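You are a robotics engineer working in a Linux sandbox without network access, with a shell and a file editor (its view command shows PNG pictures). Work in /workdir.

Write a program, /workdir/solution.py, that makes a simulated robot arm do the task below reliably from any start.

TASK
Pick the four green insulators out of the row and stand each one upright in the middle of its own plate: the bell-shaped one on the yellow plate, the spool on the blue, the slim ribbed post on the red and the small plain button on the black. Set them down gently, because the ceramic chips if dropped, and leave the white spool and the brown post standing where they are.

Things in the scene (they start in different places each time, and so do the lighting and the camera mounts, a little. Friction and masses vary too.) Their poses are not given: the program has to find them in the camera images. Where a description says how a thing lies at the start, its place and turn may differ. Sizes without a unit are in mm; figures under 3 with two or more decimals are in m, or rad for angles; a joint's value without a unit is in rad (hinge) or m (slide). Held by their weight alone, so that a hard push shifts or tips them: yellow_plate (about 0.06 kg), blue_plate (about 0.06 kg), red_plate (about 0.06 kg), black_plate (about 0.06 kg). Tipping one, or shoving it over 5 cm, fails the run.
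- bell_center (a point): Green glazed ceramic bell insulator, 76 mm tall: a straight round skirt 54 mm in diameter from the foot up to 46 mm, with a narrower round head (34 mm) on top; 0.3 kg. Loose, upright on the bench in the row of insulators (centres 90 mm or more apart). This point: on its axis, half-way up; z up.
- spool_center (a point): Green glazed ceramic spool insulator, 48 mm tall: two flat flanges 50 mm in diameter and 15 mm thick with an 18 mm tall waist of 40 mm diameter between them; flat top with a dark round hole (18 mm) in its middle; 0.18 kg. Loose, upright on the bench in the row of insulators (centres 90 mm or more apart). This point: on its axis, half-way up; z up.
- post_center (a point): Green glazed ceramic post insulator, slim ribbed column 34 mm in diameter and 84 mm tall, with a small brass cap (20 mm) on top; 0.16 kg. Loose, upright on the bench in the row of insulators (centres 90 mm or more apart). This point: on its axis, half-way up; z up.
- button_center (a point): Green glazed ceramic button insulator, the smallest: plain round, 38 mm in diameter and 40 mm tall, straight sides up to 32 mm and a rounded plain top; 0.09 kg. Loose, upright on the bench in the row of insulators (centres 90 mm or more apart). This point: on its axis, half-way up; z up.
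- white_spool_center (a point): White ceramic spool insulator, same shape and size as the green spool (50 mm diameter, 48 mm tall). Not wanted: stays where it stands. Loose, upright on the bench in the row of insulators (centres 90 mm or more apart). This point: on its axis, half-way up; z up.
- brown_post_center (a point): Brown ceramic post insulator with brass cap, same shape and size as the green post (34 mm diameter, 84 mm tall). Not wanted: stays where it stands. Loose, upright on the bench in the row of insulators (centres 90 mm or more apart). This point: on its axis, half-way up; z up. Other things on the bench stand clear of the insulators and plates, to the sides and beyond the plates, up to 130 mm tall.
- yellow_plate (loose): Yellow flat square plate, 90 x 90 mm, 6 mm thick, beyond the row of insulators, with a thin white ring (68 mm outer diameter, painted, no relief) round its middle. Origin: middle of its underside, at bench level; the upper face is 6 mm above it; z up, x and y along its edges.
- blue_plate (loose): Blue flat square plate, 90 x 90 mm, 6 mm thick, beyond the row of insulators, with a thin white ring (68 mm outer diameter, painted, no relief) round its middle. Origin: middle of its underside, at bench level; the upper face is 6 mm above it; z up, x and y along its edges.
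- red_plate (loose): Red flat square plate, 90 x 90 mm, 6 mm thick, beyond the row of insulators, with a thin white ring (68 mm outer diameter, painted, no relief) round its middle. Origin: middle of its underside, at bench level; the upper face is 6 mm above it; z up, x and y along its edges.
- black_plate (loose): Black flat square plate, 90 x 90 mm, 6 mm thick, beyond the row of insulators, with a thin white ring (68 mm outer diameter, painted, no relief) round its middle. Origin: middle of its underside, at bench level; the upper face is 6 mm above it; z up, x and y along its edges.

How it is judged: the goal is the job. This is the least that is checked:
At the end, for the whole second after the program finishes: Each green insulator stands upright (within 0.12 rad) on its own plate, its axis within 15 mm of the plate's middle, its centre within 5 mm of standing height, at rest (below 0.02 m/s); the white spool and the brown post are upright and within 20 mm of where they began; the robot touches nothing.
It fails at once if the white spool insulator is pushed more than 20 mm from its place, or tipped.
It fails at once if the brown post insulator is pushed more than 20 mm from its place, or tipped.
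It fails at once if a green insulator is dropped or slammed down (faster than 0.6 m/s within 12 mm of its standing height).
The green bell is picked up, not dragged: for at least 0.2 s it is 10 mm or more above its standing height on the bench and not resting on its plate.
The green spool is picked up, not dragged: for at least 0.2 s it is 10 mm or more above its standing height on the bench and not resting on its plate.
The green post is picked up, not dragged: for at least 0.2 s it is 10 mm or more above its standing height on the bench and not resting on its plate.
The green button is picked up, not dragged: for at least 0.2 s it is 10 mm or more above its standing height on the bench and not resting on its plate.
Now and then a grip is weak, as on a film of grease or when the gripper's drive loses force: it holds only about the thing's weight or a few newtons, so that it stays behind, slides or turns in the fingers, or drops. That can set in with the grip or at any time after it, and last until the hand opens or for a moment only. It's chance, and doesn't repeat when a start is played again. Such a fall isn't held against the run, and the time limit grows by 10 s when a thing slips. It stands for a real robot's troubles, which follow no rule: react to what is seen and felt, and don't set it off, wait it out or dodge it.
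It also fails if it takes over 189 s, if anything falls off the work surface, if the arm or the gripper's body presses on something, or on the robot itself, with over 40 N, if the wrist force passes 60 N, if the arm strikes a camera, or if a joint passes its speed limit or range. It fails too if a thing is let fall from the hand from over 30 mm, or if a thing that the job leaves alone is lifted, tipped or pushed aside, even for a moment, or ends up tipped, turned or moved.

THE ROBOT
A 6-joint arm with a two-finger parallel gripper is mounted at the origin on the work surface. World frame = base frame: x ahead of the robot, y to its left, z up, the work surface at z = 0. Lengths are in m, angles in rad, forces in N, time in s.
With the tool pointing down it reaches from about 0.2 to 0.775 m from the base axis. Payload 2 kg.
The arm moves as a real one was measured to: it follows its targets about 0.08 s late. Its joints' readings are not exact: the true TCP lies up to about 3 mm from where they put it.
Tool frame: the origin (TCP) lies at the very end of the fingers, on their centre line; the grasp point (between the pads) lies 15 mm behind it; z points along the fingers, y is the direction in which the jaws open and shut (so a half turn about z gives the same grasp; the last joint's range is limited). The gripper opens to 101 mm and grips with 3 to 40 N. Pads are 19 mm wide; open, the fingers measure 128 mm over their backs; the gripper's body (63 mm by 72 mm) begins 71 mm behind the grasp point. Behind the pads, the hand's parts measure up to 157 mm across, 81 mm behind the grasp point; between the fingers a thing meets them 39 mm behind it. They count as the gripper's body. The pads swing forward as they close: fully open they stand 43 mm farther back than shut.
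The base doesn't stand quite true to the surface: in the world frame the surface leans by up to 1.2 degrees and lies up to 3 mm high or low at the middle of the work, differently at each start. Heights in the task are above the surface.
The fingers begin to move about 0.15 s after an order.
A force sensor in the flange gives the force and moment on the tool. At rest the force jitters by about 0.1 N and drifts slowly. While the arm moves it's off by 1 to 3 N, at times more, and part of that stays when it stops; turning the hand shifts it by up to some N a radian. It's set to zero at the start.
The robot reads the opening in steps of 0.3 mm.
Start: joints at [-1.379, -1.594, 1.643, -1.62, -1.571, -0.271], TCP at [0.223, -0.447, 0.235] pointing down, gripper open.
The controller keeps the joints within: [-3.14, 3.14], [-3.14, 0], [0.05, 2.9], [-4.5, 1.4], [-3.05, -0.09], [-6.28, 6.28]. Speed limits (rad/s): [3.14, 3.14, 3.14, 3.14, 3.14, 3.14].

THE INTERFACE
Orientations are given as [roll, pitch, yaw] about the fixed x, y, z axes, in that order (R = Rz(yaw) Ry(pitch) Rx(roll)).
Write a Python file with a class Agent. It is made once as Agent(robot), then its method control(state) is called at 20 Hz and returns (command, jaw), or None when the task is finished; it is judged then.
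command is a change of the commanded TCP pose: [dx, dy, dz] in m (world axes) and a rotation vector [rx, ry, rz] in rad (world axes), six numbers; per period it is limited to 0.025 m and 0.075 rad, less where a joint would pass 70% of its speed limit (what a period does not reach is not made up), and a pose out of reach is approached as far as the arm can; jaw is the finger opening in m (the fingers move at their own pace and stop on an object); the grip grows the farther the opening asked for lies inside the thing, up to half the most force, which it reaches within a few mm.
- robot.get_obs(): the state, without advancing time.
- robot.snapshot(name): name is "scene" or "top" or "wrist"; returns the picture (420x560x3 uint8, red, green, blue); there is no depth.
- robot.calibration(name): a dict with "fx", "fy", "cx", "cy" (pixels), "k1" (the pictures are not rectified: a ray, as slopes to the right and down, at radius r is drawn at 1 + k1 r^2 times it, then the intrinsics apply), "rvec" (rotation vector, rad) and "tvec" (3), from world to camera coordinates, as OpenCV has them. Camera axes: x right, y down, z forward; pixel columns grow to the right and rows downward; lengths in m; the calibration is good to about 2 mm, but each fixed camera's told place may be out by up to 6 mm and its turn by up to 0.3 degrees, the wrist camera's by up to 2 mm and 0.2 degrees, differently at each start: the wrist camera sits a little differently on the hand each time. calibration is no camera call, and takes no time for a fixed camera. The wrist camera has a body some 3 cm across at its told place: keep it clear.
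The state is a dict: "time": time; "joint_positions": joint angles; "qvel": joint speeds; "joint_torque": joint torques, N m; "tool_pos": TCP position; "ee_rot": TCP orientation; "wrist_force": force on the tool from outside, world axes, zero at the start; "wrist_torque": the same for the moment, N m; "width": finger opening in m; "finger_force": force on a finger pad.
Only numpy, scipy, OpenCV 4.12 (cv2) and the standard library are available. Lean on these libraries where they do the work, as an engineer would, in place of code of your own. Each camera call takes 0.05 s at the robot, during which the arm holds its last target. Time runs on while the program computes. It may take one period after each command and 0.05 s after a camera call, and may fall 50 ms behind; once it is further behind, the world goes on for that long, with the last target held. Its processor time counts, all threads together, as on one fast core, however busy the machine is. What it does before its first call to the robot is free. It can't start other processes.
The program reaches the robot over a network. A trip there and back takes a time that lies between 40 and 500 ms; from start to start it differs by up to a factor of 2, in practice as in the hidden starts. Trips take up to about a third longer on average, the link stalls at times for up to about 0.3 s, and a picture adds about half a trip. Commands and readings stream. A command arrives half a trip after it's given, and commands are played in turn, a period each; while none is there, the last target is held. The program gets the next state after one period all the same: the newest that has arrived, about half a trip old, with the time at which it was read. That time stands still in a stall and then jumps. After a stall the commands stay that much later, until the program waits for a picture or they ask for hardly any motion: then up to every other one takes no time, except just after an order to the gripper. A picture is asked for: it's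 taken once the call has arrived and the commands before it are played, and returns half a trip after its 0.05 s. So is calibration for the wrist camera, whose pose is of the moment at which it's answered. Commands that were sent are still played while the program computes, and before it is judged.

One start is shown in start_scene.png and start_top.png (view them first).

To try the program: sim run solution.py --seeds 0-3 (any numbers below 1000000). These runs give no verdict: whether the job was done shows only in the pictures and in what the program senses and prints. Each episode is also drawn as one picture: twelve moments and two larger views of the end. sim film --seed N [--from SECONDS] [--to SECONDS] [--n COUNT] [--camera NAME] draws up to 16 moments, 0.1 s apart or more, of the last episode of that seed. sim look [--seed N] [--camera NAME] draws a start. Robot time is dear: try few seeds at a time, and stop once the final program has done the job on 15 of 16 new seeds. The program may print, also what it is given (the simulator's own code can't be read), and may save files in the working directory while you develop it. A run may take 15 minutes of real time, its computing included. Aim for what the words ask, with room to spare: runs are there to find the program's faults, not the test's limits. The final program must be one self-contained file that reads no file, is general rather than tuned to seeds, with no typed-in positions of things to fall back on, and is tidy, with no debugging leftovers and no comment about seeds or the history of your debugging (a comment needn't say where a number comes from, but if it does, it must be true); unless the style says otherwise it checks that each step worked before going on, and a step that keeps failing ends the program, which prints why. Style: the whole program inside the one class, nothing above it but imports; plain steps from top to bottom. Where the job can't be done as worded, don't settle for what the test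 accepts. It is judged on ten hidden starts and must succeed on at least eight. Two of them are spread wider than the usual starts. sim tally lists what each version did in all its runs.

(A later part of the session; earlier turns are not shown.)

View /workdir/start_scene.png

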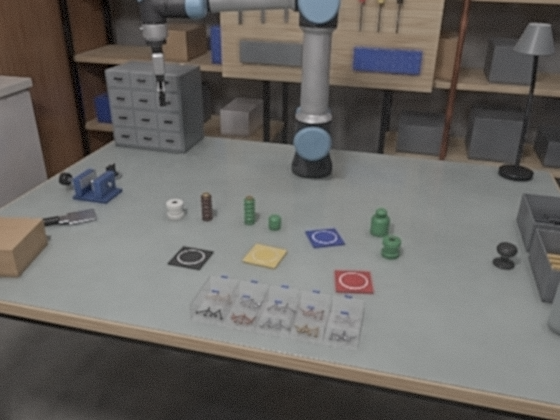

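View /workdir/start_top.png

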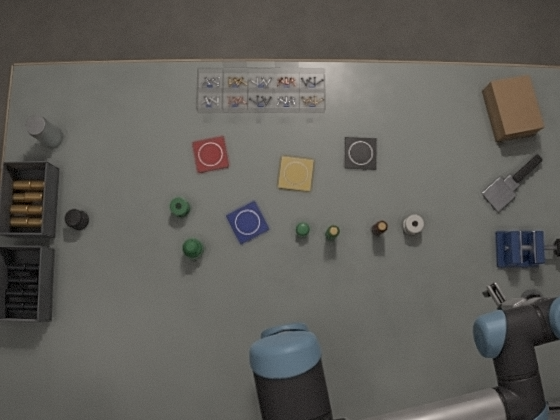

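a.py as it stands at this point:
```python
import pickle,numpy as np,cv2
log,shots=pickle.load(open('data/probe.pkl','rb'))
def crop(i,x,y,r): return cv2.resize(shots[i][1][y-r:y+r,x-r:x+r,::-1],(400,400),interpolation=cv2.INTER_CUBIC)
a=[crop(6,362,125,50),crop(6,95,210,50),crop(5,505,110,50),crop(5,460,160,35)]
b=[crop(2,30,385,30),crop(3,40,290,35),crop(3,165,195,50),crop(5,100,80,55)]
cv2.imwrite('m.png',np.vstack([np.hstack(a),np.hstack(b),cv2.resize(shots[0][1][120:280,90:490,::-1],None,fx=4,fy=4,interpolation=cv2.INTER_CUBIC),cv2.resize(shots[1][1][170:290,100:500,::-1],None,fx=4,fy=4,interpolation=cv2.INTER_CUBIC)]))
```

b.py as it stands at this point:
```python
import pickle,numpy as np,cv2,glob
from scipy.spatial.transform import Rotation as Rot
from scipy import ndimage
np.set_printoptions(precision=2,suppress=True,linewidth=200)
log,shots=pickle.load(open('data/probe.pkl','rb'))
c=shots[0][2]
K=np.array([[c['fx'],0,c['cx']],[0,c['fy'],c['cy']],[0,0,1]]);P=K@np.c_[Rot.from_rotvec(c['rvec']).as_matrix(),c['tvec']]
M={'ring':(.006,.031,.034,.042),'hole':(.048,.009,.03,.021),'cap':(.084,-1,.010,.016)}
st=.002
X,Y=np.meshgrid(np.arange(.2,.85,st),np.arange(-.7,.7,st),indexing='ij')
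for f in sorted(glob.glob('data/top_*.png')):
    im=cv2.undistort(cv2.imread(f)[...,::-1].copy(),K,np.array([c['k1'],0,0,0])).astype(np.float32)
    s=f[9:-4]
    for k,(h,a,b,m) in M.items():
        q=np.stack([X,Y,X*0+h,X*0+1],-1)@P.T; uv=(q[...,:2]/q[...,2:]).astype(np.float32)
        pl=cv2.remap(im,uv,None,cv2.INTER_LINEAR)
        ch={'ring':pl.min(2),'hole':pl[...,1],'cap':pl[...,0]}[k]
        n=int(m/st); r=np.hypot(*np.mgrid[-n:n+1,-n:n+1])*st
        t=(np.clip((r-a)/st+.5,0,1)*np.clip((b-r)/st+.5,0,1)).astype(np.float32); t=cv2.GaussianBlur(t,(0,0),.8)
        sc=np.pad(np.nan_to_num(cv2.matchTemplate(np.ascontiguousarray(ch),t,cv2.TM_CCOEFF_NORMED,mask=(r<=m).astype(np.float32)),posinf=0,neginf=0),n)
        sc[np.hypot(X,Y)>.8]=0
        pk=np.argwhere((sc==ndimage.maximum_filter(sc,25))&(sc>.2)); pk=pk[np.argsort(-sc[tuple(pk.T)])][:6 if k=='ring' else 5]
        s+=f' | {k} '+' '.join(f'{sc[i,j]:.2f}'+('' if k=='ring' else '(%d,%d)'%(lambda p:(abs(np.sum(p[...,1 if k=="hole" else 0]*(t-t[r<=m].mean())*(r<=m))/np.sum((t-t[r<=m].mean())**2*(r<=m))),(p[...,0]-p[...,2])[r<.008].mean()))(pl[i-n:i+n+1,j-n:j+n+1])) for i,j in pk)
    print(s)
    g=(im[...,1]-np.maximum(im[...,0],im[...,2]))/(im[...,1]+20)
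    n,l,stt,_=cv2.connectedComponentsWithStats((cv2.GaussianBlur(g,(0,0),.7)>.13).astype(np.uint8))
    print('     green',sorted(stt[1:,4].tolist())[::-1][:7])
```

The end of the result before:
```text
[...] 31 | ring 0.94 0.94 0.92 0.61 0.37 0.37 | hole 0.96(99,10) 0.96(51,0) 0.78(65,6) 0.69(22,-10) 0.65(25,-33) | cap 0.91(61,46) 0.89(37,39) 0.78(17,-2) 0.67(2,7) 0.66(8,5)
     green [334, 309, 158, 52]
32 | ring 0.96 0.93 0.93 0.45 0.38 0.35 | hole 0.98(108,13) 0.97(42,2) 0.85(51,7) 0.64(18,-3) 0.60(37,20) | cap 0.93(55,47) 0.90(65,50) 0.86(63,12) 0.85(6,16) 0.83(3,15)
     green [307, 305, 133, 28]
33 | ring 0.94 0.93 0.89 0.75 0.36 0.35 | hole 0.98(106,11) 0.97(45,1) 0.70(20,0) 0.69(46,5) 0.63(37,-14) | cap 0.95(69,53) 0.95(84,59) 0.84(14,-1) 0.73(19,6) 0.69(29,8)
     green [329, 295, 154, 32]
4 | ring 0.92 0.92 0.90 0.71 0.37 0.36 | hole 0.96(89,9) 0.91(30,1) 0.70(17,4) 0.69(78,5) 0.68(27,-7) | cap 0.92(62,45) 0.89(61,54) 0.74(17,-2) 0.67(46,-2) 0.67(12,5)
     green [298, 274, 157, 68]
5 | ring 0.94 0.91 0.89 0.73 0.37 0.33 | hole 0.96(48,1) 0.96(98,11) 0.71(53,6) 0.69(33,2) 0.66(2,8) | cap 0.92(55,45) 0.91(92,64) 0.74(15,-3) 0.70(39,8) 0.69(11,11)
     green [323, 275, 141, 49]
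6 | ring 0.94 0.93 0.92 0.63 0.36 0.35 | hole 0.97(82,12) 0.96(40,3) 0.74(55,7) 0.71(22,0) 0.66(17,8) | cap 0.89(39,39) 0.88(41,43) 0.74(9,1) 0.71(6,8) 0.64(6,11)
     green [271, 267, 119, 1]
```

```bash
cd /workdir; cat > solution.py <<'E'
import itertools
from types import SimpleNamespace

import cv2
import numpy as np
from scipy import ndimage, optimize, sparse
from scipy.sparse import csgraph
from scipy.spatial.transform import Rotation


class Agent:
    """Stands each green insulator on its plate.

    The job is the generator run(), which yields one command per period. Positions are in the
    bench frame (z = 0 on the bench), which is the base frame until survey() has measured it.
    """

    PERIOD = 0.05
    UP = np.array([0.0, 0.0, 1.0])

    PLATE_OF = {"bell": "yellow", "spool": "blue", "post": "red", "button": "black"}
    PLATE_TOP = 0.006
    # Height and largest radius of every insulator.
    SIZE = {"bell": (0.076, 0.027), "spool": (0.048, 0.025), "post": (0.084, 0.017),
            "button": (0.040, 0.019), "white spool": (0.048, 0.025), "brown post": (0.084, 0.017)}
    # Circles (height, radius) in mm whose convex hull is the green part of an insulator.
    PROFILE = {"bell": [(0, 27), (46, 27), (70, 17), (76, 10)],
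               "spool": [(0, 25), (48, 25)],
               "post": [(0, 17), (72, 17), (78, 13)],
               "button": [(0, 19), (32, 19), (37, 16), (40, 10)]}
    # Diameter where the pads close, and the height of the fingertips on the insulator.
    GRIP = {"bell": (0.034, 0.056), "spool": (0.050, 0.030),
            "post": (0.034, 0.062), "button": (0.038, 0.019)}
    # Round marks: height, inner and outer radius of the bright band, radius compared.
    MARK = {"ring": (0.006, 0.0315, 0.034, 0.042),
            "hole": (0.048, 0.009, 0.030, 0.021),
            "cap": (0.084, -1.0, 0.010, 0.016)}
    MARK_OF = {"yellow": "ring", "blue": "ring", "red": "ring", "black": "ring",
               "white spool": "hole", "brown post": "cap"}

    SURVEY_HEIGHT = 0.27
    TRAVEL_HEIGHT = 0.135
    CARRY_GAP = 0.026    # under a carried insulator: if it slips out, it lands on its foot
    JAW_ROOM = 0.026     # opening beyond the insulator's diameter
    SQUEEZE = 0.005      # opening asked for inside the insulator
    TRAVEL_SPEED = 0.35
    CARRY_SPEED = 0.13
    TOUCH_SPEED = 0.006
    TOUCH_FORCE = 2.5
    TRIES = 5

    def __init__(self, robot):
        cv2.setNumThreads(1)
        self.robot = robot
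        self.level = Rotation.identity()    # bench frame to base frame
        self.origin = np.zeros(3)
        self.at = {}                        # middle of each plate's underside and insulator's foot
        self.axis = {name: self.UP for name in self.SIZE}
        self.jaw = 0.06
        self.grip_width = None
        self.steps = self.run()

    def control(self, state):
        self.state = state
        try:
            return next(self.steps), self.jaw
        except StopIteration:
            return None
        except RuntimeError as reason:
            self.say(f"stopped: {reason}")
            return None

    def say(self, text):
        print(f"[{self.state['time']:5.1f} s] {text}")

    # ---------------------------------------------------------------- the job

    def run(self):
        self.target = self.measured_pose()
        self.calibrate_wrist()
        self.find_things()
        yield from self.survey()
        for name in self.best_order():
            yield from self.deliver(name)
        self.say("all four insulators stand on their plates")

    def deliver(self, name):
        """Brings one insulator to its plate, starting over from where it is if it slips."""
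        plate = self.PLATE_OF[name]
        for _ in range(self.TRIES):
            yield from self.hover(name)
            if not (yield from self.locate(name)):
                continue
            if (yield from self.pick(name)) and (yield from self.carry(name, self.at[plate])):
                yield from self.set_down(name, self.at[plate] + self.PLATE_TOP * self.UP)
            yield from self.let_go(name)
            if (yield from self.locate(name)) and self.is_placed(name):
                return
        raise RuntimeError(f"the {name} is not on the {plate} plate after {self.TRIES} tries")

    def hover(self, name):
        self.jaw = self.GRIP[name][0] + self.JAW_ROOM
        x, y, _ = self.at[name]
        yield from self.move([x, y, self.TRAVEL_HEIGHT], self.best_turn(name, self.at[name]))

    def pick(self, name):
        diameter, tips = self.GRIP[name]
        grasp = self.at[name] + (tips - self.pad_retreat(diameter)) * self.UP
        yield from self.move([*grasp[:2], self.TRAVEL_HEIGHT], settle=False)
        yield from self.move(grasp + 0.03 * self.UP, speed=0.2, settle=False)
        before = self.force()
        if not (yield from self.move(grasp, speed=0.05, stop=lambda: self.force()[2] > before[2] + 8)):
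            self.say(f"the fingers met something on the way down to the {name}")
            return False
        if not (yield from self.close_on(diameter)):
            self.say(f"the fingers did not close on the {name}")
            return False
        self.held = self.in_hand(self.at[name], self.axis[name])
        return True

    def carry(self, name, goal):
        """Carries the insulator just above the bench and round the others to above the goal."""
        route = self.plan_route(name, self.at, goal)
        position, _ = self.pose()
        height = position[2] - self.at[name][2] + route.gap
        path = np.c_[route.points, np.full(len(route.points), height)]
        turn = self.best_turn(name, goal)
        if ((yield from self.move([*position[:2], height], speed=0.08, stop=self.grip_lost, settle=False))
                and (yield from self.follow(path, turn, self.CARRY_SPEED, self.grip_lost))
                and (yield from self.settle(self.grip_lost))):
            return True
        self.say(f"the {name} slipped out on the way")
        self.at[name] = self.slip_place * [1, 1, 0]
        return False

    def set_down(self, name, spot):
        """Sees how the insulator sits in the hand, then lowers it until it is felt to touch."""
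        view = yield from self.look()
        self.see_in_hand(name, view)
        foot, axis = self.held
        _, turn = self.pose()
        down = spot - turn.apply(foot)
        self.at[name] = spot.copy()
        if not (yield from self.move(down + 0.004 * self.UP, speed=0.03, stop=self.grip_lost)):
            self.say(f"the {name} slipped out above its place")
            return
        before = yield from self.steady_force()
        touched = lambda: self.force()[2] > before[2] + self.TOUCH_FORCE
        if (yield from self.move(down - 0.008 * self.UP, speed=self.TOUCH_SPEED, stop=touched)):
            self.say(f"felt no touch under the {name}")
        else:
            self.say(f"set the {name} down, {1000 * (self.measured_pose()[0] - down)[2]:+.1f} mm from the height expected")

    def let_go(self, name):
        self.jaw = self.GRIP[name][0] + self.JAW_ROOM
        self.grip_width = None
        if not (yield from self.wait_for(lambda: self.state["width"] > self.jaw - 0.008)):
            raise RuntimeError("the gripper does not open")
        position, _ = self.pose()
        yield from self.move([*position[:2], max(position[2], self.TRAVEL_HEIGHT)], speed=0.2)

    def is_placed(self, name):
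        plate = self.PLATE_OF[name]
        miss = np.linalg.norm((self.at[name] - self.at[plate])[:2])
        self.say(f"the {name} is {1000 * miss:.1f} mm from the middle of the {plate} plate")
        return self.axis[name][2] > 0.99 and miss < 0.007

    # ---------------------------------------------------------------- finding things

    def find_things(self):
        """Finds all plates and insulators, to about a centimetre, in the top camera's picture."""
        view = self.fixed_view("top")
        step = 0.002
        grid = np.dstack(np.meshgrid(np.arange(0.15, 0.86, step), np.arange(-0.8, 0.8, step), indexing="ij"))
        in_reach = np.abs(np.linalg.norm(grid, axis=2) - 0.52) < 0.28

        def colours(height, blur):
            plan = cv2.GaussianBlur(self.plan_view(view, grid, height), (0, 0), blur / step)
            return cv2.split(plan)

        def best(score):
            score = np.where(in_reach, score, -9)
            for other in self.at.values():
                score[np.linalg.norm(grid - other[:2], axis=2) < 0.05] = -9
            cell = np.unravel_index(score.argmax(), score.shape)
            return np.append(grid[cell], 0.0), score[cell]

        def take(name, score, least):
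            self.at[name], value = best(score)
            self.dbg[name] = value
            if value < least:
                raise RuntimeError(f"cannot find the {name} in the top picture")

        self.dbg = {}
        share = lambda value, full: np.clip(value / full, 0, 1)
        ring = self.match_mark(view, grid, "ring")
        r, g, b = colours(self.PLATE_TOP, 0.012)
        take("red", ring + share(r - np.maximum(g, b), 40), 1.0)
        take("blue", ring + share(b - np.maximum(r, g), 30), 1.0)
        take("yellow", ring + share(np.minimum(r, g) - b, 40), 1.0)
        take("black", ring, 0.45)

        hole = self.match_mark(view, grid, "hole")
        r, g, b = colours(self.MARK["hole"][0], 0.012)
        take("spool", hole + share(g - np.maximum(r, b), 12), 1.4)
        brightness = self.plan_view(view, grid, self.MARK["hole"][0])[..., 1]
        depth = cv2.GaussianBlur(brightness, (0, 0), 0.012 / step) - cv2.GaussianBlur(brightness, (0, 0), 1)
        take("white spool", hole + share(depth, 50), 1.4)

        cap = self.match_mark(view, grid, "cap")
        r, g, b = colours(self.MARK["cap"][0], 0.003)
        cap += share(r - b - 10, 25)
        r, g, b = colours(self.MARK["cap"][0], 0.014)
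        take("post", cap + np.clip((g - r + 5) / 10, -0.5, 0.5), 1.2)
        take("brown post", cap, 1.2)

        green = self.greenness(self.plan_view(view, grid, 0.035)) > 0.1
        for name, size in (("bell", 0.027), ("button", 0.019)):
            take(name, cv2.GaussianBlur(np.float32(green), (0, 0), 0.7 * size / step), 0.25)

        self.clutter = self.find_clutter(view, grid)

    def find_clutter(self, view, grid):
        """Points on sharp edges away from the plates and insulators: other things on the bench."""
        grey = cv2.cvtColor(self.plan_view(view, grid, 0.03), cv2.COLOR_RGB2GRAY)
        points = grid[cv2.Canny(cv2.GaussianBlur(np.uint8(grey), (0, 0), 1), 45, 70) > 0]
        things = np.float32([place[:2] for place in self.at.values()])
        apart = np.linalg.norm(points[:, None] - things, axis=2).min(axis=1) > 0.085
        outside = (np.abs(points[:, 1] - things[:, 1].mean()) > 0.25) | (points[:, 0] > things[:, 0].max())
        return points[apart & outside]

    def survey(self):
        """Takes wrist pictures along the row and triangulates the things and the bench plane."""
        places = np.array(list(self.at.values()))
        views = []
        for y in np.linspace(places[:, 1].min() + 0.08, places[:, 1].max() - 0.08, 3):
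            near = places[np.abs(places[:, 1] - y) < 0.3]
            x = np.clip(near[:, 0].max() - 0.06, 0.35, np.sqrt(0.68 ** 2 - y ** 2))
            yield from self.move([x, y, self.SURVEY_HEIGHT], self.hand_down(0.0))
            views.append((yield from self.look()))
        self.fit_bench(views)

    def fit_bench(self, views):
        names = list(self.at)
        rays = []
        for index, name in enumerate(names):
            sightings = [(view, self.sight(view, name)) for view in views]
            sightings = [(view, point) for view, point in sightings if point is not None]
            if not sightings:
                self.say(f"the wrist camera has not seen the {name}")
            for view, point in sightings:
                rays.append((index, point[2], *view.eye, *(point - view.eye) / (point - view.eye)[2]))
        rays = np.array(rays)
        which, height, eye, slope = rays[:, 0].astype(int), rays[:, 1], rays[:, 2:5], rays[:, 5:7]
        if len(rays) - len(set(which)) < 3:
            raise RuntimeError("too few things seen twice to measure the bench")
        rough = np.array([self.at[name][:2] for name in names])
        middle = rough.mean(axis=0)

        def misfit(p):
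            xy = p[5:].reshape(-1, 2)
            z = p[0] + (xy[which] - middle) @ p[1:3] + height
            seen = eye[:, :2] + slope * (z - eye[:, 2])[:, None]
            return np.r_[(seen - xy[which]).ravel() / 0.001, (xy - rough - p[3:5]).ravel() / 0.01, p[1:3] / 0.02]

        fit = optimize.least_squares(misfit, np.r_[np.zeros(5), rough.ravel()], loss="soft_l1", x_scale=0.01)
        p = fit.x
        self.dbg.update(fit=fit.fun[:2 * len(rays)].reshape(-1, 2), which=[names[i] for i in which], p=p[:5])
        self.level = Rotation.from_rotvec([p[2], -p[1], 0])
        self.origin = np.array([0, 0, p[0] - middle @ p[1:3]])
        self.clutter = self.clutter + p[3:5]
        for name, xy in zip(names, p[5:].reshape(-1, 2)):
            self.at[name] = np.append(xy, 0.0)
        self.say(f"bench {1000 * p[0]:+.1f} mm high, leaning {np.degrees(np.hypot(*p[1:3])):.2f} degrees")

    def sight(self, view, name):
        """A point of known height on the thing's axis as one view has it, or None."""
        if name in self.MARK_OF:
            return self.find_mark(view, self.at[name], self.MARK_OF[name], 0.03)
        outline = self.outline(view, name, self.at[name], self.UP)
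        if outline is None or len(outline.reach) < 40:
            return None
        foot, _, error = self.fit_pose(name, [outline], lambda p: (np.append(p, 0), self.UP), self.at[name][:2])
        return foot + self.SIZE[name][0] / 2 * self.UP if error < 0.0025 else None

    def locate(self, name):
        """Measures the insulator under the hand. True if it stands upright."""
        view = yield from self.look()
        outline = self.outline(view, name, self.at[name], self.UP)
        if outline is None:
            raise RuntimeError(f"cannot see the {name}")
        standing = lambda p: (np.append(p, self.support_height(p)), self.UP)
        foot, axis, error = self.fit_pose(name, [outline], standing, self.at[name][:2])
        self.say(f"dbg locate {name} {1000 * (foot - self.at[name])} err {1000 * error:.2f} n {len(outline.reach)}")
        self.at[name] = foot
        if error > 0.0025:
            raise RuntimeError(f"the {name} is not upright")
        return True

    def see_in_hand(self, name, view):
        """Updates self.held: an insulator can slide and turn between the pads."""
        position, turn = self.pose()
        foot, axis = self.held
        middle = self.SIZE[name][0] / 2

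        def moved(p):
            new_axis = Rotation.from_rotvec([0, p[2], 0]).apply(axis)
            new_foot = foot + middle * (axis - new_axis) + [p[0], p[3], p[1]]
            return position + turn.apply(new_foot), turn.apply(new_axis)

        outline = self.outline(view, name, *moved(np.zeros(4)))
        if outline is not None:
            new_foot, new_axis, error = self.fit_pose(name, [outline], moved, np.zeros(4), spread=[0.003, 0.02, 0.3, 0.003])
            seen = self.in_hand(new_foot, new_axis)
            self.say(f"dbg in hand {name} {1000 * (seen[0] - foot)} {seen[1]} err {1000 * error:.2f} n {len(outline.reach)}")

    def support_height(self, xy):
        on_plate = any(np.linalg.norm(xy - self.at[plate][:2]) < 0.05 for plate in self.PLATE_OF.values())
        return self.PLATE_TOP if on_plate else 0.0

    # ---------------------------------------------------------------- pictures

    def calibrate_wrist(self):
        self.wrist = self.robot.calibration("wrist")
        position, turn = self.measured_pose()
        eye, facing = self.camera_pose(self.wrist)
        self.wrist_eye = turn.inv().apply(eye - position)
        self.wrist_facing = turn.inv() * facing

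    @staticmethod
    def camera_pose(calibration):
        facing = Rotation.from_rotvec(calibration["rvec"]).inv()
        return -facing.apply(calibration["tvec"]), facing

    def take_picture(self, camera, calibration, eye, facing):
        c = calibration
        lens = np.array([[c["fx"], 0, c["cx"]], [0, c["fy"], c["cy"]], [0, 0, 1]])
        image = cv2.undistort(self.robot.snapshot(camera), lens, np.array([c["k1"], 0, 0, 0]))
        hidden = np.ones(image.shape[:2], np.uint8)
        hidden[2:-2, 2:-2] = 0
        return SimpleNamespace(image=np.float32(image), hidden=hidden, eye=eye, focal=c["fx"],
                               matrix=lens @ facing.inv().as_matrix())

    def fixed_view(self, camera):
        calibration = self.robot.calibration(camera)
        eye, facing = self.camera_pose(calibration)
        return self.take_picture(camera, calibration, *self.to_bench(eye, facing))

    def look(self):
        """A wrist picture, with the hand's own parts marked as hidden."""
        position, turn = self.measured_pose()
        view = self.take_picture("wrist", self.wrist, position + turn.apply(self.wrist_eye), turn * self.wrist_facing)
        half, back = self.state["width"] / 2, self.pad_retreat(self.state["width"])
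        for side in (-1, 1):
            pad = [(-0.011, 0.011), (side * half, side * (half + 0.014)), (-back, -back - 0.04)]
            link = [(-0.018, 0.018), (side * (half - 0.004), side * (half + 0.03)), (-back - 0.04, -0.11)]
            body = [(-0.033, 0.033), (0, side * 0.04), (-0.084, -0.12)]
            for box in (pad, link, body):
                self.paint(view.hidden, view, position + turn.apply(list(itertools.product(*box))))
        yield np.zeros(6)
        return view

    @staticmethod
    def project(view, points):
        rays = (points - view.eye) @ view.matrix.T
        return rays[..., :2] / np.maximum(rays[..., 2:], 0.01)

    def paint(self, mask, view, points):
        """Fills the convex outline of the points in the mask."""
        cv2.fillConvexPoly(mask, cv2.convexHull(np.int32(self.project(view, points).round())), 1)
        return mask

    def plan_view(self, view, grid, height, image=None):
        """The picture redrawn on a grid of places at one height."""
        pixels = np.float32(self.project(view, np.dstack([grid, np.full(grid.shape[:2], height)])))
        return cv2.remap(view.image if image is None else image, pixels, None, cv2.INTER_LINEAR,
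                         borderMode=cv2.BORDER_REPLICATE)

    @staticmethod
    def greenness(image):
        r, g, b = cv2.split(cv2.GaussianBlur(image, (0, 0), 0.7))
        return (g - np.maximum(r, b)) / (g + 20)

    def match_mark(self, view, grid, mark):
        """How well a round mark fits at each place of the grid, from -1 to 1."""
        height, inner, outer, extent = self.MARK[mark]
        step = grid[1, 0, 0] - grid[0, 0, 0]
        n = int(extent / step)
        radius = step * np.hypot(*np.mgrid[-n:n + 1, -n:n + 1])
        band = np.clip((radius - inner) / step + 0.5, 0, 1) * np.clip((outer - radius) / step + 0.5, 0, 1)
        grey = cv2.cvtColor(self.plan_view(view, grid, height), cv2.COLOR_RGB2GRAY)
        score = cv2.matchTemplate(grey, cv2.GaussianBlur(np.float32(band), (0, 0), 0.8),
                                  cv2.TM_CCOEFF_NORMED, mask=np.float32(radius <= extent))
        return np.pad(np.where(np.abs(score) <= 1, score, 0), n)

    def find_mark(self, view, near, mark, within):
        """The middle of a mark near a place, or None."""
        height, _, _, extent = self.MARK[mark]
        offsets = np.arange(-within - extent, within + extent, 0.001)
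        grid = near[:2] + np.dstack(np.meshgrid(offsets, offsets, indexing="ij"))
        score = self.match_mark(view, grid, mark)
        rough = grid[np.unravel_index(score.argmax(), score.shape)]
        around = np.linalg.norm(grid - rough, axis=2)
        if score.max() < 0.5 or self.plan_view(view, grid, height, view.hidden)[around < extent - 0.006].mean() > 0.1:
            return None
        weight = np.clip(score - 0.8 * score.max(), 0, None) * (around < 0.005)
        return np.append(np.average(grid.reshape(-1, 2), axis=0, weights=weight.ravel()), height)

    def surface(self, name, foot, axis):
        """Points whose convex hull is the insulator."""
        height, radius = self.SIZE[name]
        profile = np.array(self.PROFILE[name]) / 1000 if name in self.PROFILE else [(0, radius), (height, radius)]
        side = np.cross(axis, [1, 0, 0] if abs(axis[0]) < 0.9 else [0, 1, 0])
        side /= np.linalg.norm(side)
        angles = np.linspace(0, 2 * np.pi, 40, endpoint=False)
        circle = np.outer(np.cos(angles), side) + np.outer(np.sin(angles), np.cross(axis, side))
        return np.vstack([foot + z * axis + r * circle for z, r in profile])

    def outline(self, view, name, foot, axis):
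        """How far the green patch nearest a guess reaches in each direction in which it is in plain sight."""
        hidden = view.hidden.copy()
        others = np.zeros_like(hidden)
        for other in self.SIZE:
            if other != name:
                self.paint(others, view, self.surface(other, self.at[other], self.axis[other]))
        hidden |= cv2.dilate(others, np.ones((9, 9), np.uint8))
        green = np.uint8(self.greenness(view.image) > 0.15) & (1 - hidden)
        green = cv2.morphologyEx(cv2.morphologyEx(green, cv2.MORPH_CLOSE, np.ones((3, 3))), cv2.MORPH_OPEN, np.ones((3, 3)))
        _, labels, stats, centres = cv2.connectedComponentsWithStats(green)
        middle = foot + self.SIZE[name][0] / 2 * axis
        scale = np.linalg.norm(middle - view.eye) / view.focal
        distance = np.linalg.norm(centres - self.project(view, middle), axis=1) * scale
        distance[stats[:, cv2.CC_STAT_AREA] * scale ** 2 < 0.02 ** 2] = np.inf
        label = 1 + distance[1:].argmin() if len(distance) > 1 else 0
        if label == 0 or distance[label] > 0.2:
            return None
        corners = cv2.convexHull(cv2.findNonZero(np.uint8(labels == label)))[:, 0]
        angles = np.linspace(0, 2 * np.pi, 48, endpoint=False)
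        directions = np.c_[np.cos(angles), np.sin(angles)]
        outermost = corners[(corners @ directions.T).argmax(axis=0)]
        clear = cv2.dilate(hidden, np.ones((3, 3), np.uint8))[outermost[:, 1], outermost[:, 0]] == 0
        if clear.sum() < 16:
            return None
        return SimpleNamespace(view=view, scale=scale, directions=directions[clear],
                               reach=(outermost * directions).sum(axis=1)[clear])

    def fit_pose(self, name, outlines, pose_of, start, spread=np.inf):
        """Fits the parameters of pose_of to outlines. Returns foot, axis and the mean misfit in m."""
        def misfit(p):
            points = self.surface(name, *pose_of(p))
            return np.concatenate([((self.project(o.view, points) @ o.directions.T).max(axis=0) - o.reach) * o.scale
                                   for o in outlines])

        fit = optimize.least_squares(lambda p: np.r_[misfit(p) / 0.001, (p - start) / spread], start,
                                     loss="soft_l1", x_scale="jac", ftol=1e-4, max_nfev=30)
        return *pose_of(fit.x), np.abs(misfit(fit.x)).mean()

    # ---------------------------------------------------------------- planning

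    def best_order(self):
        """The order of work with the shortest and roomiest routes."""
        routes = {}

        def cost(order):
            at, total, hand = dict(self.at), 0.0, self.pose()[0]
            for index, name in enumerate(order):
                goal = at[self.PLATE_OF[name]]
                key = name, frozenset(order[:index])
                if key not in routes:
                    routes[key] = self.plan_route(name, at, goal, step=0.01).cost
                total += routes[key] + 0.4 * np.linalg.norm((at[name] - hand)[:2])
                hand = at[name] = goal
            return total

        return min(itertools.permutations(self.PLATE_OF), key=cost)

    def room(self, name, at, points):
        """Free space round a carried insulator and the fingers at each of the points."""
        diameter, tips = self.GRIP[name]
        room = np.full(points.shape[:-1], 1.0)
        for other, (height, radius) in self.SIZE.items():
            if other != name:
                above_tips = at[other][2] + height - tips - self.CARRY_GAP
                own = max(self.SIZE[name][1], diameter / 2 + np.interp(above_tips, [-0.015, -0.005, 0.025, 0.04], [0, 0.016, 0.016, 0.03]))
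                room = np.minimum(room, np.linalg.norm(points - at[other][:2], axis=-1) - radius - own)
        return room

    def plan_route(self, name, at, goal, step=0.005):
        """The cheapest way over the bench, keeping off other things and, if it can, other plates."""
        start = at[name][:2]
        things = np.array([place[:2] for place in at.values()])
        low, high = things.min(axis=0) - 0.11, things.max(axis=0) + 0.11
        grid = np.dstack(np.meshgrid(np.arange(low[0], high[0], step), np.arange(low[1], high[1], step), indexing="ij"))
        cell = lambda points: tuple(np.clip(np.round((points - low) / step).astype(int), 0, np.array(grid.shape[:2]) - 1).T)

        free = np.ones(grid.shape[:2], bool)
        free[cell(self.clutter[((self.clutter > low - 0.05) & (self.clutter < high + 0.05)).all(axis=1)])] = False
        free[0, 0] = False
        room = np.minimum(self.room(name, at, grid), step * ndimage.distance_transform_edt(free) - 0.05)
        price = 1 + 6 * np.clip(1 - room / 0.035, 0, None) ** 2 + 40 * (room < 0.012)
        price += 100 * (np.abs(np.linalg.norm(grid, axis=2) - 0.515) > 0.235)
        for plate in self.PLATE_OF.values():
            if np.linalg.norm(at[plate][:2] - goal[:2]) > 0.05:
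                price += 1.5 * (np.linalg.norm(grid - at[plate][:2], axis=2) < 0.055 + self.SIZE[name][1])

        index = np.arange(price.size).reshape(price.shape)
        pairs = [(index[:-1], index[1:], 1), (index[:, :-1], index[:, 1:], 1),
                 (index[:-1, :-1], index[1:, 1:], 2 ** 0.5), (index[:-1, 1:], index[1:, :-1], 2 ** 0.5)]
        a, b, length = (np.concatenate(part) for part in zip(*[(a.ravel(), b.ravel(), np.full(a.size, d)) for a, b, d in pairs]))
        graph = sparse.csr_matrix((step * length * (price.flat[a] + price.flat[b]) / 2, (a, b)), (price.size,) * 2)
        cost, previous = csgraph.dijkstra(graph, directed=False, indices=index[cell(goal[:2])], return_predecessors=True)
        nodes = [index[cell(start)]]
        while previous[nodes[-1]] >= 0:
            nodes.append(previous[nodes[-1]])

        points = np.vstack([start, grid.reshape(-1, 2)[nodes[1:-1]], goal[:2]])
        for _ in range(int(0.0005 / step ** 2)):
            points[1:-1] = (points[:-2] + 2 * points[1:-1] + points[2:]) / 4
        least = self.room(name, at, points).min()
        over_the_top = max(height for height, _ in self.SIZE.values()) + self.CARRY_GAP
        return SimpleNamespace(points=points, cost=cost[nodes[0]], least=least, gap=self.CARRY_GAP if least > 0.008 else over_the_top)

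    def best_turn(self, name, place):
        """The turn of the hand that keeps the open fingers clear of neighbours with least turning."""
        half = np.array([0.018, (self.GRIP[name][0] + self.JAW_ROOM) / 2 + 0.03])
        others = [(*self.at[other][:2], radius) for other, (_, radius) in self.SIZE.items() if other != name]
        others = np.vstack([others, np.c_[self.clutter, np.zeros(len(self.clutter))]])
        offsets = np.c_[others[:, :2] - place[:2], np.zeros(len(others))]
        now = self.pose()[1]

        def merit(turn):
            outside = np.clip(np.abs(turn.inv().apply(offsets)[:, :2]) - half, 0, None)
            room = (np.linalg.norm(outside, axis=1) - others[:, 2]).min()
            return min(room, 0.035) - 0.004 * (turn * now.inv()).magnitude()

        return max((self.hand_down(yaw) for yaw in np.radians(np.arange(-90, 91, 10))), key=merit)

    # ---------------------------------------------------------------- arm and gripper

    @staticmethod
    def hand_down(yaw):
        return Rotation.from_euler("xyz", [np.pi, 0, yaw])

    @staticmethod
    def pad_retreat(width):
        """How far the fingertips stand behind the TCP: they swing on 55 mm links."""
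        return 0.0549 - np.sqrt(0.055 ** 2 - (0.0032 + width / 2) ** 2)

    def to_bench(self, position, turn):
        return self.level.inv().apply(position - self.origin), self.level.inv() * turn

    def measured_pose(self):
        return self.to_bench(np.array(self.state["tool_pos"]), Rotation.from_euler("xyz", self.state["ee_rot"]))

    def pose(self):
        """The commanded pose."""
        return self.to_bench(*self.target)

    def in_hand(self, foot, axis):
        position, turn = self.pose()
        return turn.inv().apply(foot - position), turn.inv().apply(axis)

    def force(self):
        return np.array(self.state["wrist_force"])

    def command(self, position, turn):
        old_position, old_turn = self.target
        self.target = self.origin + self.level.apply(position), self.level * turn
        return np.r_[self.target[0] - old_position, (self.target[1] * old_turn.inv()).as_rotvec()]

    def move(self, position, turn=None, speed=TRAVEL_SPEED, stop=None, settle=True):
        """Moves in a straight line. False if stop() came true."""
        if not (yield from self.follow([position], turn, speed, stop)):
            return False
        return not settle or (yield from self.settle(stop))

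    def follow(self, points, turn, speed, stop):
        """Moves through the points at an even speed with gentle ends. False if stop() came true."""
        start, start_turn = self.pose()
        points = np.vstack([start, points])
        along = np.r_[0, np.cumsum(np.linalg.norm(np.diff(points, axis=0), axis=1))]
        swing = np.zeros(3) if turn is None else (turn * start_turn.inv()).as_rotvec()
        cruise = int(max(along[-1] / speed, np.linalg.norm(swing) / 0.9) / self.PERIOD) + 1
        pace = np.convolve(np.ones(cruise), np.hanning(9))[1:-1]
        for done in np.cumsum(pace) / pace.sum():
            if stop and stop():
                yield from self.halt()
                return False
            position = [np.interp(done * along[-1], along, coordinate) for coordinate in points.T]
            yield self.command(position, Rotation.from_rotvec(done * swing) * start_turn)
        return True

    def halt(self):
        """Commands run ahead of the readings: takes back any descent not yet seen to be made."""
        position, turn = self.pose()
        height = self.measured_pose()[0][2]
        yield self.command([*position[:2], np.clip(height, position[2], position[2] + 0.02)], turn)

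    def settle(self, stop=None):
        """Waits for the arm to reach its target. False if stop() came true."""
        def arrived():
            (position, turn), (wanted, wanted_turn) = self.measured_pose(), self.pose()
            return (np.linalg.norm(position - wanted) < 0.0005 and (turn * wanted_turn.inv()).magnitude() < 0.002
                    and np.abs(self.state["qvel"]).max() < 0.02)

        if not (yield from self.wait_for(lambda: arrived() or (stop and stop()))):
            raise RuntimeError("the arm does not reach its target")
        if stop and stop():
            yield from self.halt()
            return False
        return True

    def wait_for(self, condition, seconds=3.0):
        deadline = self.state["time"] + seconds
        while not condition():
            if self.state["time"] > deadline:
                return False
            yield np.zeros(6)
        return True

    def steady_force(self):
        readings = []
        for _ in range(4):
            yield np.zeros(6)
            readings.append(self.force())
        return np.mean(readings, axis=0)

    def close_on(self, diameter):
        """Closes the fingers. True if they hold something of about this diameter."""
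        self.jaw = diameter - self.SQUEEZE
        yield from self.wait_for(lambda: self.state["width"] < diameter + 0.002, 2.0)
        for _ in range(5):
            yield np.zeros(6)
        self.grip_width = self.state["width"]
        return abs(self.grip_width - diameter) < 0.003 and self.state["finger_force"] > 0.5

    def grip_lost(self):
        lost = self.state["width"] < self.jaw + 0.0015
        if lost:
            self.slip_place = self.measured_pose()[0]
        return lost
E
cat > off1.py <<'E'
import pickle,numpy as np,cv2,glob,time
from solution import Agent
np.set_printoptions(precision=2,suppress=True,linewidth=200)
log,shots=pickle.load(open('data/probe.pkl','rb'))
class R:
    def calibration(s,n): return {'top':shots[0][2],'wrist':shots[2][2]}[n]
    def snapshot(s,n): return s.im
out=[]
for f in sorted(glob.glob('data/top_*.png')):
    r=R(); r.im=cv2.imread(f)[...,::-1].copy(); a=Agent(r); a.state=log[0]; a.target=a.measured_pose(); t=time.process_time()
    try: a.find_things()
    except RuntimeError as e: print(e)
    t1=time.process_time(); o=a.best_order(); t2=time.process_time()
    v=a.fixed_view('top'); im=np.uint8(v.image[...,::-1]).copy(); at=dict(a.at); L=[]
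    for p in a.project(v,np.c_[a.clutter,a.clutter[:,0]*0+.03]).astype(int): cv2.circle(im,p,0,(255,0,255))
    for n,p in a.at.items(): cv2.putText(im,n[:3],a.project(v,p).astype(int)+[8,0],0,.4,(0,255,255))
    for n in o:
        g=at[a.PLATE_OF[n]]; ro=a.plan_route(n,at,g); at[n]=g; L.append((round(ro.least*1000),round(np.linalg.norm(np.diff(ro.points,axis=0),axis=1).sum(),2)))
        cv2.polylines(im,[a.project(v,np.c_[ro.points,ro.points[:,0]*0]).astype(np.int32)],False,(255,255,255))
    print(f[9:-4],np.array(list(a.dbg.values())),'%.2f %.2f'%(t1-t,t2-t1),[(x,float(y)) for x,y in L])
    out.append(im[70:330,40:540])
cv2.imwrite('m.png',np.vstack([np.hstack(out[i:i+4]) for i in range(0,28,4)]))
E
python3 off1.py
```

View /workdir/m.png

```text
0 [1.87 1.91 1.52 0.86 1.96 1.97 2.33 1.89 0.66 0.65] 0.93 0.11 [(30, 0.42), (36, 0.19), (33, 0.38), (55, 0.28)]
1 [1.91 1.9  1.31 0.92 1.96 1.97 2.24 1.92 0.66 0.67] 0.93 0.12 [(32, 0.21), (61, 0.14), (104, 0.13), (36, 0.83)]
10 [1.86 1.89 1.61 0.94 1.95 1.95 2.42 1.95 0.64 0.69] 0.79 0.09 [(119, 0.16), (32, 0.41), (30, 0.39), (75, 0.2)]
11 [1.93 1.93 1.53 0.92 1.95 1.96 2.29 1.9  0.65 0.66] 0.86 0.11 [(32, 0.74), (23, 0.1), (35, 0.41), (126, 0.14)]
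12 [1.94 1.94 1.65 0.89 1.97 1.98 2.31 1.91 0.65 0.69] 0.86 0.10 [(108, 0.13), (36, 0.32), (29, 0.51), (34, 0.69)]
13 [1.87 1.91 1.61 0.95 1.96 1.97 2.26 1.95 0.62 0.68] 0.81 0.09 [(61, 0.16), (26, 0.16), (64, 0.16), (70, 0.21)]
14 [1.94 1.9  1.57 0.9  1.96 1.98 1.97 1.92 0.64 0.63] 1.08 0.14 [(89, 0.2), (34, 0.39), (54, 0.13), (34, 0.5)]
cannot find the black in the top picture
Traceback (most recent call last):
  File "/workdir/off1.py", line 13, in <module>
    t1=time.process_time(); o=a.best_order(); t2=time.process_time()
                              ~~~~~~~~~~~~^^
  File "/workdir/solution.py", line 475, in best_order
    return min(itertools.permutations(self.PLATE_OF), key=cost)
  File "/workdir/solution.py", line 470, in cost
    routes[key] = self.plan_route(name, at, goal, step=0.01).cost
                  ~~~~~~~~~~~~~~~^^^^^^^^^^^^^^^^^^^^^^^^^^^
  File "/workdir/solution.py", line 490, in plan_route
    start = at[name][:2]
            ~~^^^^^^
KeyError: 'bell'
```

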